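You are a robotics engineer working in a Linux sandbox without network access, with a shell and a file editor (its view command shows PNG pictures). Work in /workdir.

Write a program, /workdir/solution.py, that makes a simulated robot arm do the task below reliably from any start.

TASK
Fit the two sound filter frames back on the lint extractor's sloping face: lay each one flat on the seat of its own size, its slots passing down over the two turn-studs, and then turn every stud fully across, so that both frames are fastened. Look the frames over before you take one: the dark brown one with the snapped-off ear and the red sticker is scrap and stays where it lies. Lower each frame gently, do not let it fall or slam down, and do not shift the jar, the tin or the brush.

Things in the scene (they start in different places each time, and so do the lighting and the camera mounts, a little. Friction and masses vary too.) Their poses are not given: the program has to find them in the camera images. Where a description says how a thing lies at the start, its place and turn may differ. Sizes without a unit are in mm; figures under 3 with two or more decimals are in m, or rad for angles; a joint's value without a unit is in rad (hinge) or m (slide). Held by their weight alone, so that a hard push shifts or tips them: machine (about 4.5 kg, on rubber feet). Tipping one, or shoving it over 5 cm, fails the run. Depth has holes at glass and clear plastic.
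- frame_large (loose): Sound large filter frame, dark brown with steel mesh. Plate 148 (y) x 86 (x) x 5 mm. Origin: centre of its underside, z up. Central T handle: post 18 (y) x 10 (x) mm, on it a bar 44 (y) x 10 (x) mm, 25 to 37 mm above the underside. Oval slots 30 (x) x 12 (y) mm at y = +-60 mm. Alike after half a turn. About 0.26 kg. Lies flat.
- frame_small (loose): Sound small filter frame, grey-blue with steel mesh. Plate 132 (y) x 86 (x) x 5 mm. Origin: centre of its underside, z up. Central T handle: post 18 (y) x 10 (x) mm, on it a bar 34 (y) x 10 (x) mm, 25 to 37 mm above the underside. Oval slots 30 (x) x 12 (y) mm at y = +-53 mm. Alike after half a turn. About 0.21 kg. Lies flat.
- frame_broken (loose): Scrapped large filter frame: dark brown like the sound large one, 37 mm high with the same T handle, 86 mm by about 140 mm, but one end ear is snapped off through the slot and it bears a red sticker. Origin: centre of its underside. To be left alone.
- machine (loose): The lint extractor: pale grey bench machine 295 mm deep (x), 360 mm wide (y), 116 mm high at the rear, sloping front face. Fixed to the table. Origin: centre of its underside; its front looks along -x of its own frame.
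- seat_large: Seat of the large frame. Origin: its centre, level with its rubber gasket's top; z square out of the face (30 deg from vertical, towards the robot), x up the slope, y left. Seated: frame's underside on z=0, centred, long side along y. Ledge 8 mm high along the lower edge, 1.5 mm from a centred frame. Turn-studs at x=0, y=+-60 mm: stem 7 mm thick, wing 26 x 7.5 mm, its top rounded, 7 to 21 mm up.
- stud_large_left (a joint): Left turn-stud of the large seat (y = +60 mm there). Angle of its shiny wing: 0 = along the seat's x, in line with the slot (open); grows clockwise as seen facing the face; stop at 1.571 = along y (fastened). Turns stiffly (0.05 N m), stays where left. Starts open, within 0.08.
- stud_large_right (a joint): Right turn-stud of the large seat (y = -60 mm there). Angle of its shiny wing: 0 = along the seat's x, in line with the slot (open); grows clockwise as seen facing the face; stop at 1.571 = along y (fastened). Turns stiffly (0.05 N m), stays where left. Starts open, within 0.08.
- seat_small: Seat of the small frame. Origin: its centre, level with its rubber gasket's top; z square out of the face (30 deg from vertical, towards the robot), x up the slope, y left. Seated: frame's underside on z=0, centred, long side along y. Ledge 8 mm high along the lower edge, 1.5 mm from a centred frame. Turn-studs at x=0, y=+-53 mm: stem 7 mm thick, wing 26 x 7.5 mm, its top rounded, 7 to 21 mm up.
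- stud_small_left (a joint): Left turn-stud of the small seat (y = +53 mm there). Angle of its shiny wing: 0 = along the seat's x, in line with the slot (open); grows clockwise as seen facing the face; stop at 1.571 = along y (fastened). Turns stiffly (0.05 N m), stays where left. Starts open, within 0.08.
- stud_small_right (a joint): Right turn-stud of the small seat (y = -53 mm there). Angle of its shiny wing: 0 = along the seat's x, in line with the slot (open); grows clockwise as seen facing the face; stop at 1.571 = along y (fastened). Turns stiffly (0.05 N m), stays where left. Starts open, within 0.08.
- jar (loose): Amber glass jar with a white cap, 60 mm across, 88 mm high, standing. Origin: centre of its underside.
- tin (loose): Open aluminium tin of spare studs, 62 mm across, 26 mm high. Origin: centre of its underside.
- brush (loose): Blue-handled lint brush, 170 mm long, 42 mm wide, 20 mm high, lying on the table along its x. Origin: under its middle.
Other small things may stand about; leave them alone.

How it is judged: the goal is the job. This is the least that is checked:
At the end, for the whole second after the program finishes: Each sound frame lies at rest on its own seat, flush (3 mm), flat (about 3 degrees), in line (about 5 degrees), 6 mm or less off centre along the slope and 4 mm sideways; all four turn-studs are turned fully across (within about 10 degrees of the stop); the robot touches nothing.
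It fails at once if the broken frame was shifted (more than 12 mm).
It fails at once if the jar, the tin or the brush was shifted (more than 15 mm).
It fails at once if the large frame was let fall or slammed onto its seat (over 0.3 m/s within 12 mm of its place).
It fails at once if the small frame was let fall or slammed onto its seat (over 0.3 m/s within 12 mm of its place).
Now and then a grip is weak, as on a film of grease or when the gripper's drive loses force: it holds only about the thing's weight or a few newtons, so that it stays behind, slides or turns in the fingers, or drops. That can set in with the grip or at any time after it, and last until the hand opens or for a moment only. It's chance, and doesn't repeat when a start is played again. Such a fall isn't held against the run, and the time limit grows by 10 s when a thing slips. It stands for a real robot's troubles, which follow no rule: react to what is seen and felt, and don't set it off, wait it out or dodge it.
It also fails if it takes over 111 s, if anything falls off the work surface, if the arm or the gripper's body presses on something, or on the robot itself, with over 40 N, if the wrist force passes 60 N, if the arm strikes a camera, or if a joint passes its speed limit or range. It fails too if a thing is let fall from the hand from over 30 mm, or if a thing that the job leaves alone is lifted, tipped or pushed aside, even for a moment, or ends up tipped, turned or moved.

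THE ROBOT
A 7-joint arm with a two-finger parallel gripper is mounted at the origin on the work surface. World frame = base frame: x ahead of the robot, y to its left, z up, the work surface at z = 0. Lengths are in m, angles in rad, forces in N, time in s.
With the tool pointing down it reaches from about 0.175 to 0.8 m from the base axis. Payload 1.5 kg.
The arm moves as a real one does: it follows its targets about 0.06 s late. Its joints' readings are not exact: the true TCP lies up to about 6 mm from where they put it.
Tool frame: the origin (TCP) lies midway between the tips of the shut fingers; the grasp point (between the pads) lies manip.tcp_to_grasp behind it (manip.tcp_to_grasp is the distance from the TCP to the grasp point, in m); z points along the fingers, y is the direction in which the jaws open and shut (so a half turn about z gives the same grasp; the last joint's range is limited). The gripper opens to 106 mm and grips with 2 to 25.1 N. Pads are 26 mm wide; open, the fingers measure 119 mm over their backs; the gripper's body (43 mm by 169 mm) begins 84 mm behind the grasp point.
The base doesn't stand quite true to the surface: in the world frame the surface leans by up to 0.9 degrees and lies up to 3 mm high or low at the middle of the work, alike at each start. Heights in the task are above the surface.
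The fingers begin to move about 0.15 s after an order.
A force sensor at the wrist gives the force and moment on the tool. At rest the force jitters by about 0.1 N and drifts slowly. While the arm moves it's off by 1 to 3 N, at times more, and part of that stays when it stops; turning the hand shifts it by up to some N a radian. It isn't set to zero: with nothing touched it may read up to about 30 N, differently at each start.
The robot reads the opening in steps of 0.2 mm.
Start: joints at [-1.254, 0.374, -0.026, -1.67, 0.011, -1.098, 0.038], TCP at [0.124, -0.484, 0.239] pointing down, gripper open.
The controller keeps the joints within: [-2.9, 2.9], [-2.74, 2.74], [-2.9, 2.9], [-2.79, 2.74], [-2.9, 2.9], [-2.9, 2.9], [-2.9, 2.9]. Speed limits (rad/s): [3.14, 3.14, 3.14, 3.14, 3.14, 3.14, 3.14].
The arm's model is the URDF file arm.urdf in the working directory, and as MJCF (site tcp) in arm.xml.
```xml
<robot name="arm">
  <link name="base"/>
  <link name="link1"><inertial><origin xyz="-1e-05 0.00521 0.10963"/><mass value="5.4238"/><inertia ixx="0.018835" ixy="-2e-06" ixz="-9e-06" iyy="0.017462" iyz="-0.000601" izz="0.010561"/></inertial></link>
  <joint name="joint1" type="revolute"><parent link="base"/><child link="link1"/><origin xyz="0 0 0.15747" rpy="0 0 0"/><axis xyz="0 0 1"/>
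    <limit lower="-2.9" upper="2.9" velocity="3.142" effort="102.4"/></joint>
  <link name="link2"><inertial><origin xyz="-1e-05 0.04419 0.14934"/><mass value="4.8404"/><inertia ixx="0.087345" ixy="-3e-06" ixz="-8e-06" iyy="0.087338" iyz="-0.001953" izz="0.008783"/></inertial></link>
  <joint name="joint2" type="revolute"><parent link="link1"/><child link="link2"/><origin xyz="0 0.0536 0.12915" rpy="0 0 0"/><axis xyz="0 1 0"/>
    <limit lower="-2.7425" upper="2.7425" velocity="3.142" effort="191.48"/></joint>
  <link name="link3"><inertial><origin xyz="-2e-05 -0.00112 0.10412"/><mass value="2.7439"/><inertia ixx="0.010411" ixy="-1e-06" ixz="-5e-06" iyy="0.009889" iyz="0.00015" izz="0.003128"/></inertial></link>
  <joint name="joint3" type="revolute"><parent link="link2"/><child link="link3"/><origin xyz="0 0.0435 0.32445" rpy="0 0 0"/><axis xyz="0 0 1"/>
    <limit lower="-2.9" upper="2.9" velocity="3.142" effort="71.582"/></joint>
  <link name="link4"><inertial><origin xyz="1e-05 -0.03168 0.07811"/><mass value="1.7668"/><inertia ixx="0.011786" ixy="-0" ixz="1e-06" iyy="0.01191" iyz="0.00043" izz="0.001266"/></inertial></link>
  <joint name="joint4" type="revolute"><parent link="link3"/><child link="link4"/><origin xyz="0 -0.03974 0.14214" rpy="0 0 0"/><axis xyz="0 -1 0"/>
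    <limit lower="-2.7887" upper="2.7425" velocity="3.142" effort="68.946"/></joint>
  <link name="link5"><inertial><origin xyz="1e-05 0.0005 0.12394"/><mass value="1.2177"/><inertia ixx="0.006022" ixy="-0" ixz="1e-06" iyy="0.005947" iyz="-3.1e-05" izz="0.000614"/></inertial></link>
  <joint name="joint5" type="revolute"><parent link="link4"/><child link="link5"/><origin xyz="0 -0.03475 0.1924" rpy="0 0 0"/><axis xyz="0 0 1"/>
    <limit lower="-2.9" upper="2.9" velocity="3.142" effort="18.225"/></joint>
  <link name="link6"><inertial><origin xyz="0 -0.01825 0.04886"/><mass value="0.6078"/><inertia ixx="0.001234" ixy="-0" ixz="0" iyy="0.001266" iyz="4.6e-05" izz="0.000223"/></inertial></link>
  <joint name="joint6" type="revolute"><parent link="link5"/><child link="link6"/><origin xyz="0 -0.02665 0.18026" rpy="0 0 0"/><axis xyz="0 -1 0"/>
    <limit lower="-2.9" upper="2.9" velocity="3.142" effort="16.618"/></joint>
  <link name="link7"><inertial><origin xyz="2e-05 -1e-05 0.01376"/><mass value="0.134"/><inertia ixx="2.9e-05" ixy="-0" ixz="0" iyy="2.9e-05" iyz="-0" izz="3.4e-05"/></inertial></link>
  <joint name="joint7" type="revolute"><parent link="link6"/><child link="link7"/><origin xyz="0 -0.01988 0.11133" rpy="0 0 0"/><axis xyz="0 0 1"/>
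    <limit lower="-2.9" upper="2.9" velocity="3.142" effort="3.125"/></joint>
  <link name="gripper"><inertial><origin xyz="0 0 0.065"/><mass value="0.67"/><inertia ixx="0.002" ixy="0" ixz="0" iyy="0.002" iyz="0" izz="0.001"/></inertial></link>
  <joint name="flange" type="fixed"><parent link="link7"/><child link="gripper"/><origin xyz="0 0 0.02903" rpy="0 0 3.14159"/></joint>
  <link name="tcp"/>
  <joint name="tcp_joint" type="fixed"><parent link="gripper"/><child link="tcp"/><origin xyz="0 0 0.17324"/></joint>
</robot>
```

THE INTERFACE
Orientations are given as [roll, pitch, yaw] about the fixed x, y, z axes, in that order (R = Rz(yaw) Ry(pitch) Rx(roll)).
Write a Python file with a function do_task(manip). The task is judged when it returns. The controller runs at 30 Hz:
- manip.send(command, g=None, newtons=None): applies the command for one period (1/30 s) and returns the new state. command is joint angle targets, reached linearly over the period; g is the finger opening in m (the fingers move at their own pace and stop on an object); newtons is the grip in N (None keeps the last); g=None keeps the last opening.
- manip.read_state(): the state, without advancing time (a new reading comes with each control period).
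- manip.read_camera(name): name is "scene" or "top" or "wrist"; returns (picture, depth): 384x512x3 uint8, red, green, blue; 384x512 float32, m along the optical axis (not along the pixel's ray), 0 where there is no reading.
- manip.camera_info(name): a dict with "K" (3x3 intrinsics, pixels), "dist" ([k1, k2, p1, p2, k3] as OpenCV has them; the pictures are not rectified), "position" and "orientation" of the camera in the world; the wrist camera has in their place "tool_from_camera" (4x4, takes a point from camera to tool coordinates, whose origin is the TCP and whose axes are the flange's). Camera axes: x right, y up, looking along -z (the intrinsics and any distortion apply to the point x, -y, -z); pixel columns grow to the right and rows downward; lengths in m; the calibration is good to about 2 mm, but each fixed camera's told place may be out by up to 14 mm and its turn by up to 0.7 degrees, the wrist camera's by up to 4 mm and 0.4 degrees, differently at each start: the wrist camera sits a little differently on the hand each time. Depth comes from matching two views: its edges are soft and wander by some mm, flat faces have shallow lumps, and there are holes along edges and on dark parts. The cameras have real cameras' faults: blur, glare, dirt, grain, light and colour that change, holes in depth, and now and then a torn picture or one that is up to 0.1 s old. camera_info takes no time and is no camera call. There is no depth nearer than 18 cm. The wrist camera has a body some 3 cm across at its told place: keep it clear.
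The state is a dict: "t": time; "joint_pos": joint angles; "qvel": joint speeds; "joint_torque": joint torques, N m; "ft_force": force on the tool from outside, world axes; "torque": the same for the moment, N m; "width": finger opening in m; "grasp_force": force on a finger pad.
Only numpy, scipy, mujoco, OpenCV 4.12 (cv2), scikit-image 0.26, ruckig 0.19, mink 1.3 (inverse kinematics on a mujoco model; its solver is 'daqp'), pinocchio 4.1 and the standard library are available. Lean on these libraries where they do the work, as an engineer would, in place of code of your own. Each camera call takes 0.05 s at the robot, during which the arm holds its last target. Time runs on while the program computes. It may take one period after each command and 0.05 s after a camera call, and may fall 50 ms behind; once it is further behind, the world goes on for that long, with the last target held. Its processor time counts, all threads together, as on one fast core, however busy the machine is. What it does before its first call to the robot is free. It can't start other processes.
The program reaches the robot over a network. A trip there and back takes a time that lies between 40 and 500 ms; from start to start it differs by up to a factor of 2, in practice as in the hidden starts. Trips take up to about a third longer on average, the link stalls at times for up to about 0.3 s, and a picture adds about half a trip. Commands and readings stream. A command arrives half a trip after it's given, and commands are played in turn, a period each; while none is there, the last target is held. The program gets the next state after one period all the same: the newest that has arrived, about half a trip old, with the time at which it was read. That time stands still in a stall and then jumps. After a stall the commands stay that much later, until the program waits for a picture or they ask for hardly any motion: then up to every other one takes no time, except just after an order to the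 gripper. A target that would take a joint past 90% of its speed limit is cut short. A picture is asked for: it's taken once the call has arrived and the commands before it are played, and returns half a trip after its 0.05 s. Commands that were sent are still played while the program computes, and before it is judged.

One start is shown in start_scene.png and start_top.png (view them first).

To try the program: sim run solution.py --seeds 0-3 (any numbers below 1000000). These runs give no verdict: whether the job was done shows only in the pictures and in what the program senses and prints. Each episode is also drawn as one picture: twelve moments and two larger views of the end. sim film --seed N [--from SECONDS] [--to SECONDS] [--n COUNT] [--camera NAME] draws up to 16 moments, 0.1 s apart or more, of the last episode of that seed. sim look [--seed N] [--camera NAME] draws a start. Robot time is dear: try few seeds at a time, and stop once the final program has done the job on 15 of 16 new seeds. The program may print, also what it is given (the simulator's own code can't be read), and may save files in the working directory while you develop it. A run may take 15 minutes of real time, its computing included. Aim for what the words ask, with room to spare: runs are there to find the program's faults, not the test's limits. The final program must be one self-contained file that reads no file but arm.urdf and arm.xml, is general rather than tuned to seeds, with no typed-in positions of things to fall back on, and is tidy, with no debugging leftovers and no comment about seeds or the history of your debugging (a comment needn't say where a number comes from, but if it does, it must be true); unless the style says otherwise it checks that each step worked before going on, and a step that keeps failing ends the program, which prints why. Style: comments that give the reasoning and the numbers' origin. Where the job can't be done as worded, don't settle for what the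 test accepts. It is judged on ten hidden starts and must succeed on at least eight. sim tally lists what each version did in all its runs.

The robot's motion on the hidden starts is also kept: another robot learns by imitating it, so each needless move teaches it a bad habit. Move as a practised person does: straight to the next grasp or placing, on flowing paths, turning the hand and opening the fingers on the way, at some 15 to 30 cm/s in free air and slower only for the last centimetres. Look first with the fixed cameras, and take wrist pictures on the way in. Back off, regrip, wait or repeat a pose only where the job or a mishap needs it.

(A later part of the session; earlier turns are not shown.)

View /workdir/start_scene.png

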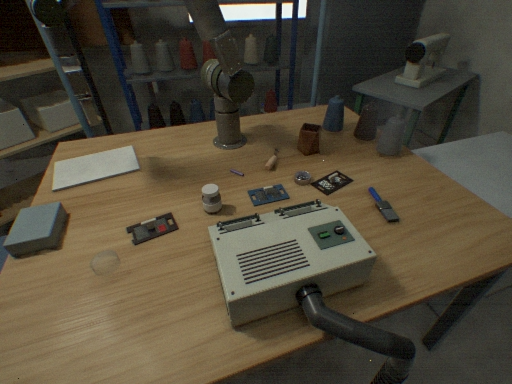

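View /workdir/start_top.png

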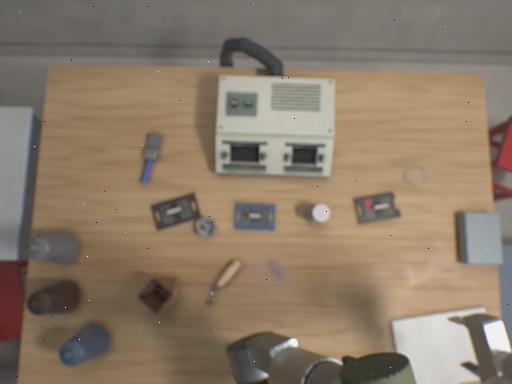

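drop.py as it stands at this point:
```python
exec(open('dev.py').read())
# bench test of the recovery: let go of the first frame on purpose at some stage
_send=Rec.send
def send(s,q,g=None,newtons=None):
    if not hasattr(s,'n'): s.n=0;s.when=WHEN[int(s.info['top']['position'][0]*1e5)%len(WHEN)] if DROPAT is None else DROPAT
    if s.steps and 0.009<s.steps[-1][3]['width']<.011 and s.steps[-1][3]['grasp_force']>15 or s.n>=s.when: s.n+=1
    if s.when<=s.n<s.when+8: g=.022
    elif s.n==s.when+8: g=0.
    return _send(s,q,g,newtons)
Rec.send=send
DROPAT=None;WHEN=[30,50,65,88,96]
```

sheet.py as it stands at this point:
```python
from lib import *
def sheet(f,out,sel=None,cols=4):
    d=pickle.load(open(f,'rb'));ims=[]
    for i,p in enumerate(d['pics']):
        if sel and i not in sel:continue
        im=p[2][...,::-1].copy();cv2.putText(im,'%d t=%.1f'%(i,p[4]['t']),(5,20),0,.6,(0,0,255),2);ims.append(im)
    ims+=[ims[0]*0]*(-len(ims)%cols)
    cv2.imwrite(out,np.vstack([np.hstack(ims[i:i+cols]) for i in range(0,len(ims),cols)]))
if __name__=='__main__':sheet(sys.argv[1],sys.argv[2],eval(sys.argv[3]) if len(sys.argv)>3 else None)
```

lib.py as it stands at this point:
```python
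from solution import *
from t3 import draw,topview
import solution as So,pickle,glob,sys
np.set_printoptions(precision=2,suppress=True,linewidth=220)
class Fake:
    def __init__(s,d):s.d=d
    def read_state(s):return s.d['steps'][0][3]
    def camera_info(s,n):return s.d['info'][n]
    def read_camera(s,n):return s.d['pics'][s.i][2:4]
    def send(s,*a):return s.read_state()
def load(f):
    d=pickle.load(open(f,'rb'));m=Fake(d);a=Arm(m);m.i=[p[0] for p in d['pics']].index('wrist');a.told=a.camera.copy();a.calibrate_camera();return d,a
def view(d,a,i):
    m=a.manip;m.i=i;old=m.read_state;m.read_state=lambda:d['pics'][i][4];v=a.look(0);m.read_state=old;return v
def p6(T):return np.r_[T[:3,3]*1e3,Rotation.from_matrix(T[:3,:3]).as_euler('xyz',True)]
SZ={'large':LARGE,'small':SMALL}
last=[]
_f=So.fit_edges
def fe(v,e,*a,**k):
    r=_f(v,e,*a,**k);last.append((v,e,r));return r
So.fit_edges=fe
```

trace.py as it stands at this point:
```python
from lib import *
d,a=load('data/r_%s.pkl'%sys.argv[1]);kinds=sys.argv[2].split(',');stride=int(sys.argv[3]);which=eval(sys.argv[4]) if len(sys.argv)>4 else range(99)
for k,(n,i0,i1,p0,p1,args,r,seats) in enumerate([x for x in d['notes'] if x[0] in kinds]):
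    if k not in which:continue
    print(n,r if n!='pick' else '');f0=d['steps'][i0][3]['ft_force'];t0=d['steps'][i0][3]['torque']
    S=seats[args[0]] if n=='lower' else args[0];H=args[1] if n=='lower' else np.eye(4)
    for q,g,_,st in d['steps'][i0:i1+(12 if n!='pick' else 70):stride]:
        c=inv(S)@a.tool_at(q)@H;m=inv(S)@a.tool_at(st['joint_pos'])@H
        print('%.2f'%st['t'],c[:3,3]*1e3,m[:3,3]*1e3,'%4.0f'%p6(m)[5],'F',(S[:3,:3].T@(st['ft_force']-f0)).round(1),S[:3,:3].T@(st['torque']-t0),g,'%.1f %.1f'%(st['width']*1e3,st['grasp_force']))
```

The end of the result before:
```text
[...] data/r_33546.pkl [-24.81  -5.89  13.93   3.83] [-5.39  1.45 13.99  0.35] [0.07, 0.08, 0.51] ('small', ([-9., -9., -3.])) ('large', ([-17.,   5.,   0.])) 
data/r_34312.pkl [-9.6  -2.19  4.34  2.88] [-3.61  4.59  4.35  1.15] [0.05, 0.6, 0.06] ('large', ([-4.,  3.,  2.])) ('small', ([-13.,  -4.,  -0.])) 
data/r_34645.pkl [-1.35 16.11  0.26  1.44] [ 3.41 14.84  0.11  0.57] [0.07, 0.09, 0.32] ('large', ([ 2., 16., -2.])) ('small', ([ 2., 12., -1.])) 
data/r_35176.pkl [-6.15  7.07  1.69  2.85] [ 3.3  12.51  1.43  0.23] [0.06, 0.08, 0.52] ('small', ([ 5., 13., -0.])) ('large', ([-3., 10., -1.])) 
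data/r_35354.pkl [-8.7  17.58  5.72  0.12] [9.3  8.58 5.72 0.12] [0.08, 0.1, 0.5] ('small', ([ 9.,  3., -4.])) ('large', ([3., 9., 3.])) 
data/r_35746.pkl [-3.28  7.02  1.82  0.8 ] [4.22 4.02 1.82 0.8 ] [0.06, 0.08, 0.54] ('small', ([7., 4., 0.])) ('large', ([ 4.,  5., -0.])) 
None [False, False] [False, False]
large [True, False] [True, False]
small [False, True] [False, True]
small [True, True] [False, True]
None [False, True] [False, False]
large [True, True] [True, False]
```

```bash
cd /workdir; sed -i 's/WHEN=\[.*/WHEN=[28,42,56,80,92]/; s/    if not hasattr(s,.n.): \(.*\)$/    if not hasattr(s,"n"): \1;print("drop at",s.when)/' drop.py; sim run drop.py --seeds 12-17
```

```text
seed 12: ran (51.59 s, 1.94 s of it while the program computed)
  peaks (forces smoothed over 0.04 s; joint_speed as a share of its limit): {'wrist_N': 16.67, 'joint_speed': 0.78}
  printed:
    drop at 28
      7.1 s  the small frame is not in the fingers
     19.6 s  small frame stopped -0.1 mm above its seat
     25.5 s  stud turned, jaws at 7.7 mm
     30.1 s  stud turned, jaws at 7.7 mm
     30.1 s  small frame seated and fastened
     39.0 s  large frame stopped 0.2 mm above its seat
     44.8 s  stud turned, jaws at 7.7 mm
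     49.4 s  stud turned, jaws at 7.7 mm
     49.4 s  large frame seated and fastened
    log data/r_33530.pkl
seed 13: ran (47.5 s, 1.24 s of it while the program computed)
  peaks (forces smoothed over 0.04 s; joint_speed as a share of its limit): {'wrist_N': 42.23, 'joint_speed': 0.6}
  printed:
    drop at 80
      9.8 s  small frame stopped 18.3 mm above its seat
     14.4 s  small frame stopped -0.3 mm above its seat
     19.9 s  stud turned, jaws at 7.9 mm
     24.5 s  stud turned, jaws at 7.7 mm
     24.5 s  small frame seated and fastened
     34.9 s  large frame stopped -1.3 mm above its seat
     40.7 s  stud turned, jaws at 7.7 mm
     45.3 s  stud turned, jaws at 7.7 mm
     45.3 s  large frame seated and fastened
    log data/r_35423.pkl
seed 14: ran (47.94 s, 2.1 s of it while the program computed)
  peaks (forces smoothed over 0.04 s; joint_speed as a share of its limit): {'wrist_N': 11.48, 'joint_speed': 0.73}
  printed:
    drop at 42
      7.6 s  the small frame is not in the fingers
     18.0 s  small frame stopped 0.5 mm above its seat
     23.5 s  stud turned, jaws at 8.1 mm
     27.8 s  stud turned, jaws at 8.1 mm
     27.8 s  small frame seated and fastened
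     36.0 s  large frame stopped -0.6 mm above its seat
     41.5 s  stud turned, jaws at 8.1 mm
     45.9 s  stud turned, jaws at 8.1 mm
     45.9 s  large frame seated and fastened
    log data/r_34996.pkl
seed 15: stopped at 13.21 s: the force at the wrist passed 60 N (13.21 s, 1.73 s of it while the program computed)
  peaks (forces smoothed over 0.04 s; joint_speed as a share of its limit): {'wrist_N': 60.58, 'joint_speed': 0.7}
  printed:
    drop at 28
      7.7 s  the large frame is not in the fingers
    log data/r_33185.pkl
seed 16: ran (47.86 s, 2.12 s of it while the program computed)
  peaks (forces smoothed over 0.04 s; joint_speed as a share of its limit): {'wrist_N': 8.86, 'joint_speed': 0.75}
  printed:
    drop at 42
      7.0 s  the small frame is not in the fingers
     17.4 s  small frame stopped 0.9 mm above its seat
     22.9 s  stud turned, jaws at 8.1 mm
     27.3 s  stud turned, jaws at 8.1 mm
     27.3 s  small frame seated and fastened
     35.9 s  large frame stopped -0.6 mm above its seat
     41.4 s  stud turned, jaws at 8.1 mm
     45.8 s  stud turned, jaws at 8.1 mm
     45.8 s  large frame seated and fastened
    log data/r_32506.pkl
seed 17: ran (52.78 s, 2.12 s of it while the program computed)
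  peaks (forces smoothed over 0.04 s; joint_speed as a share of its limit): {'wrist_N': 14.94, 'joint_speed': 0.74}
  printed:
    drop at 56
      8.4 s  the large frame is not in the fingers
     19.4 s  large frame stopped -0.4 mm above its seat
     25.2 s  stud turned, jaws at 8.1 mm
     29.7 s  stud turned, jaws at 8.1 mm
     29.7 s  large frame seated and fastened
     40.4 s  small frame stopped 0.5 mm above its seat
     46.1 s  stud turned, jaws at 8.1 mm
     50.6 s  stud turned, jaws at 8.1 mm
     50.6 s  small frame seated and fastened
    log data/r_35332.pkl
seed 12 drawn, picture: /workdir/pics/film_28_12.png
seed 13 drawn, picture: /workdir/pics/film_28_13.png
seed 14 drawn, picture: /workdir/pics/film_28_14.png
seed 15 drawn, picture: /workdir/pics/film_28_15.png
seed 16 drawn, picture: /workdir/pics/film_28_16.png
seed 17 drawn, picture: /workdir/pics/film_28_17.png
6 run
```

```bash
cd /workdir; python sheet.py data/r_33185.pkl o.png; cat > tr2.py <<'E'
from lib import *
d,a=load('data/r_%s.pkl'%sys.argv[1]);t0,t1,k=map(float,sys.argv[2:5])
for n in d['notes']:print(n[:5],p6(n[5][0]) if n[0]=='pick' else '', p6(n[6]) if n[0]=='recover' and n[6] is not None else '')
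S=[s for s in d['steps'] if t0<=s[3]['t']<=t1]
for q,g,_,s in S[::int(k)]:print('%.2f'%s['t'],a.tool_at(q)[:3,3]*1e3,a.tool_at(s['joint_pos'])[:3,3]*1e3,g,'%.1f %.1f'%(s['width']*1e3,s['grasp_force']),(s['ft_force']-S[0][3]['ft_force']).round(1))
E
python tr2.py 33185 11.8 14 2; python trace.py 35423 lower 2 [0]; python tr2.py 35423 9.7 10.6 1; sim film --seed 15 --from 6.8 --to 13.2 --n 12 --camera top
```

View /workdir/o.png

View /workdir/pics/film_28_15.png

```text
('inspect', 0, 87, 2, 3)  
('pick', 87, 137, 3, 3) [438.81  80.63  -0.71  -0.84   0.59 -11.18] 
('sight_seat', 180, 189, 3, 4)  
('recover', 189, 267, 4, 6)  [521.57 136.04  -5.76  -0.9    0.06  -9.87]
('pick', 267, 304, 6, 6) [521.57 136.04  -5.76  -0.9    0.06  -9.87] 
11.93 [519.48 123.26 124.43] [519.69 123.08 124.43] 0.04 40.1 0.0 [0. 0. 0.]
12.00 [519.51 123.45 123.48] [519.65 123.04 124.43] 0.04 40.1 0.0 [-0.   0.1  0.1]
12.07 [519.64 124.16 119.93] [519.62 123.03 124.46] 0.04 40.1 0.0 [0.  0.1 0.1]
12.14 [519.88 125.64 112.59] [519.75 123.15 124.36] 0.04 40.1 0.0 [-0.  -0.2  0.1]
12.20 [520.25 127.78 101.96] [520.43 123.54 123.63] 0.04 40.1 0.0 [ 0.  -0.7  1.4]
12.27 [520.66 130.25  89.68] [521.34 124.71 119.  ] 0.04 40.1 0.0 [0.5 0.5 0.9]
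12.33 [521.08 132.71  77.49] [521.23 126.45 109.32] 0.04 40.1 0.0 [-2.4 -0.5  0.9]
12.41 [521.43 134.79  67.1 ] [520.9  128.97  95.08] 0.04 40.1 0.0 [ 0.9 -1.2  1.5]
12.47 [521.66 136.17  59.21] [520.95 131.35  82.04] 0.04 40.1 0.0 [ 0.5 -0.   0.3]
12.54 [521.76 136.76  52.5 ] [520.89 133.58  70.08] 0.04 40.1 0.0 [ 0.4 -0.7 -0.2]
12.61 [521.76 136.82  45.82] [520.82 135.31  60.72] 0.04 40.1 0.0 [-0.5  0.3 -0.7]
12.67 [521.74 136.73  39.15] [521.32 136.31  54.94] 0.04 40.1 0.0 [ 0.1  0.9 -0.6]
12.73 [521.71 136.62  32.48] [522.19 136.79  49.16] 0.04 40.1 0.0 [1.1 0.8 0.6]
12.80 [521.69 136.52  25.82] [522.23 136.7   42.74] 0.04 40.1 0.0 [ 0.1  0.7 -0.6]
12.87 [521.66 136.42  19.15] [521.95 136.7   35.99] 0.04 40.1 0.0 [ 0.8  0.9 -0.9]
12.93 [521.64 136.32  12.78] [521.89 136.85  29.26] 0.04 40.1 0.0 [ 1.1 -0.  -0.5]
13.01 [521.62 136.25   8.19] [521.4  136.6   22.15] 0.04 40.1 5.3 [-2.1  0.3 10.8]
13.07 [521.61 136.23   6.44] [522.55 135.99  19.2 ] 0.0 40.1 16.6 [-5.3 -1.  33.2]
13.14 [521.61 136.23   6.74] [523.23 135.64  18.55] None 40.1 27.1 [-11.    0.5  55.2]
lower False
8.32 [-54.42  37.11  85.12] [-54.94  36.67  85.24]   -1 F [0. 0. 0.] [0. 0. 0.] None 9.9 20.0
8.39 [-53.72  36.63  84.67] [-54.86  36.66  85.22]   -1 F [ 0.1 -0.   0. ] [-0.   -0.01 -0.  ] None 9.9 20.0
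8.46 [-51.07  34.83  82.97] [-54.97  36.61  85.19]   -1 F [ 0.3 -0.1 -0.2] [-0.01  0.01 -0.01] None 9.9 20.0
8.53 [-45.59  31.12  79.45] [-54.87  36.69  85.15]   -1 F [ 0.  -0.1 -0.1] [-0.01  0.02 -0.  ] None 9.9 20.0
8.59 [-37.52  25.65  74.27] [-54.34  36.85  85.05]   -1 F [-0.3  0.  -0.1] [-0.    0.04 -0.01] None 9.9 20.0
8.66 [-28.03  19.21  68.18] [-52.61  36.81  84.  ]   -1 F [0.4 0.7 0.3] [ 0.05  0.06 -0.01] None 9.9 20.0
8.72 [-18.41  12.69  62.  ] [-48.53  34.27  81.24]   -1 F [-0.3 -0.1  1. ] [0.03 0.07 0.  ] None 9.9 20.0
8.79 [-9.96  6.96 56.29] [-41.4   29.39  76.63]   -1 F [-1.2  0.8  1.1] [ 0.03  0.06 -0.01] None 9.9 20.0
8.86 [-3.92  2.86 50.34] [-32.07  22.94  70.67]   -0 F [-0.1 -0.1  0.8] [-0.    0.03 -0.01] None 9.9 20.0
8.93 [-0.75  0.71 43.68] [-22.1   15.76  64.23]   -0 F [-1.9  0.1  0.1] [-0.03 -0.   -0.01] None 9.9 20.0
8.99 [ 0.23  0.05 37.33] [-12.89   8.91  58.11]   -0 F [-1.1 -1.7  0.5] [-0.04 -0.04 -0.01] None 9.9 20.0
9.06 [ 0.3  -0.   32.24] [-5.22  3.34 52.44]   -0 F [ 1.4 -0.4  0.4] [-0.05 -0.05 -0.01] None 9.9 20.0
9.12 [ 0.3  -0.   29.51] [-0.52  0.03 46.18]   -0 F [ 1.6 -1.9  0.9] [-0.07 -0.11 -0.  ] None 9.9 20.0
9.19 [ 0.3  -0.   28.09] [-0.18 -0.75 39.26]   -0 F [-0.1 -0.2 -0.1] [-0.04 -0.02 -0.  ] 0.022 9.9 20.0
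9.26 [ 0.3  -0.   26.45] [-1.25 -0.07 33.12]   -0 F [-0.2 -0.4 -0.9] [-0.    0.02  0.  ] 0.022 9.9 20.0
9.32 [ 0.3  -0.   24.78] [-1.79  0.58 29.07]    0 F [-0.8 -0.7 -1. ] [ 0.01  0.02 -0.01] 0.022 9.9 20.0
9.39 [ 0.3  -0.   23.11] [-1.34  0.68 27.77]    0 F [-0.7 -0.4 -0.2] [-0.01  0.03 -0.01] 0.022 9.9 20.0
9.46 [ 0.3  -0.   21.45] [ 0.15  0.64 27.07]    0 F [ 0.6 -0.1  1.1] [-0.   -0.06 -0.02] None 10.2 0.2
9.53 [ 0.3  -0.   19.78] [ 1.35  0.48 25.81]    0 F [ 0.8 -1.   1.2] [-0.03 -0.04 -0.02] None 17.8 0.3
9.59 [ 0.3  -0.   18.11] [ 1.4   0.37 24.15]    0 F [ 0.9 -0.1  1.5] [-0.01 -0.16 -0.01] None 20.9 0.0
9.66 [ 0.3  -0.   16.45] [ 1.3   0.3  22.41]    0 F [ 0.8 -0.1  1.2] [-0.01 -0.15 -0.02] None 21.8 0.0
9.72 [ 0.3  -0.   14.78] [ 0.94  0.22 20.62]    0 F [ 1.4 -0.2  1.7] [-0.01 -0.15 -0.02] None 21.6 0.0
9.79 [ 0.3  -0.   13.11] [ 0.44  0.12 18.86]    0 F [1.7 0.2 5.6] [ 0.02  0.28 -0.04] None 13.0 1.8
9.86 [ 0.3  -0.   12.32] [-1.02  0.01 18.31]   -0 F [-2.7  1.8 24.4] [ 0.4   0.69 -0.03] None 9.7 20.0
9.93 [ 0.29 -0.   13.28] [-1.06 -0.04 18.18]   -0 F [-3.3  3.4 35.8] [ 0.72  0.7  -0.02] None 9.7 20.0
9.99 [ 0.26 -0.   16.8 ] [-1.03 -0.08 17.99]   -0 F [-4.7  4.  43.5] [ 0.8   0.94 -0.03] None 9.7 20.0
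10.06 [ 0.22 -0.   22.72] [-1.02 -0.52 16.62]   -0 F [-4.4  3.7 42.9] [ 0.7   0.84 -0.02] None 9.9 20.0
10.12 [ 0.16 -0.   29.37] [-1.02 -0.62 16.4 ]   -0 F [-3.8  2.6 37.9] [ 0.5   0.77 -0.03] None 9.9 20.0
10.19 [ 0.11 -0.   36.04] [-0.97 -0.54 16.59]   -0 F [-2.5  0.1 12.7] [-0.02  0.53 -0.02] None 9.9 20.0
('inspect', 0, 89, 2, 3)  
('pick', 89, 141, 3, 3) [490.5   39.59  -0.36  -0.42   0.77  26.62] 
('sight_seat', 184, 193, 3, 4)  
('lower', 193, 239, 4, 4)  
('sight_seat', 273, 282, 4, 5)  
('lower', 282, 361, 5, 5)  
('seated', 423, 427, 5, 6)  
('turn_stud', 427, 515, 6, 6)  
('turn_stud', 515, 652, 6, 6)  
('inspect', 652, 733, 6, 7)  
('pick', 733, 785, 7, 7) [432.01 380.31  -4.7   -0.26   0.13 -23.53] 
('sight_seat', 845, 854, 7, 8)  
('lower', 854, 939, 8, 8)  
('seated', 1004, 1008, 8, 9)  
('turn_stud', 1008, 1100, 9, 9)  
('turn_stud', 1100, 1239, 9, 9)  
9.72 [596.02 -44.46  98.13] [593.73 -44.04 103.53] None 21.6 0.0 [0. 0. 0.]
9.76 [596.42 -44.49  97.41] [594.06 -44.13 102.7 ] None 18.3 0.0 [-0.1  0.1 -0.2]
9.79 [596.83 -44.52  96.68] [594.16 -44.19 101.76] None 13.0 1.8 [-1.6  0.5  3.6]
9.82 [597.23 -44.55  95.95] [593.15 -44.26 100.61] None 9.7 20.0 [-9.   3.5 13.2]
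9.86 [597.22 -44.55  95.98] [593.19 -44.25 100.59] None 9.7 20.0 [-14.5   3.1  17.8]
9.89 [597.09 -44.54  96.21] [593.2  -44.27 100.53] None 9.7 20.0 [-15.8   4.3  21. ]
9.93 [596.74 -44.51  96.82] [593.21 -44.3  100.46] None 9.7 20.0 [-20.5   5.1  27.4]
9.96 [596.06 -44.46  98.01] [593.25 -44.31 100.42] None 9.7 20.0 [-24.7   6.3  33.2]
9.99 [595.   -44.38  99.88] [593.32 -44.35 100.31] None 9.7 20.0 [-25.5   6.   33.5]
10.03 [593.64 -44.27 102.28] [593.6  -44.58  99.8 ] None 9.7 20.0 [-25.8   6.1  34. ]
10.06 [592.08 -44.15 105.02] [593.97 -44.84  99.12] None 9.9 20.0 [-24.9   5.8  33.1]
10.09 [590.44 -44.02 107.9 ] [594.08 -44.95  98.9 ] None 9.9 20.0 [-23.6   5.3  31.4]
10.12 [588.8  -43.89 110.8 ] [594.07 -44.94  98.93] None 9.9 20.0 [-22.    4.4  29. ]
10.16 [587.15 -43.76 113.7 ] [594.06 -44.89  98.98] None 9.9 20.0 [-17.6   3.4  21.5]
10.19 [585.51 -43.63 116.59] [594.04 -44.86  99.12] None 9.9 20.0 [-8.8  0.9  7.7]
10.22 [583.84 -43.49 119.48] [594.12 -44.69  99.46] None 9.9 20.0 [ 0.7  0.5 -3.5]
10.26 [582.04 -43.25 122.26] [593.75 -44.23 100.99] None 9.9 20.0 [ 1.2  0.4 -3.3]
10.29 [580.03 -42.83 124.76] [592.23 -43.82 103.89] None 9.9 20.0 [-0.4  0.4 -2.1]
10.32 [577.73 -42.15 126.81] [590.63 -43.68 107.37] None 9.9 20.0 [-2.  -0.6 -1.8]
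10.36 [575.01 -41.1  128.28] [589.23 -43.68 110.75] None 9.9 20.0 [-0.2 -0.7 -1.3]
10.39 [571.75 -39.65 129.26] [587.58 -43.75 113.97] None 9.9 20.0 [ 0.  -0.8 -1.9]
10.43 [567.81 -37.77 129.95] [585.71 -43.71 117.1 ] None 9.9 20.0 [-0.6 -1.  -2.7]
10.46 [563.16 -35.5  130.53] [583.84 -43.63 120.14] None 9.9 20.0 [-0.2 -0.4 -1.6]
10.49 [557.85 -32.89 131.15] [582.07 -43.5  123.11] None 9.9 20.0 [ 0.1 -0.6 -1. ]
10.53 [552.09 -30.06 131.82] [580.24 -43.2  125.92] None 9.9 20.0 [-0.6 -0.8 -0.7]
10.56 [546.05 -27.09 132.52] [578.12 -42.66 128.27] None 9.9 20.0 [-0.2 -0.5 -0.7]
10.59 [539.95 -24.1  133.24] [575.45 -41.67 129.91] None 9.9 20.0 [ 0.4 -1.5 -0.9]
picture: /workdir/pics/part_0_15.png
```

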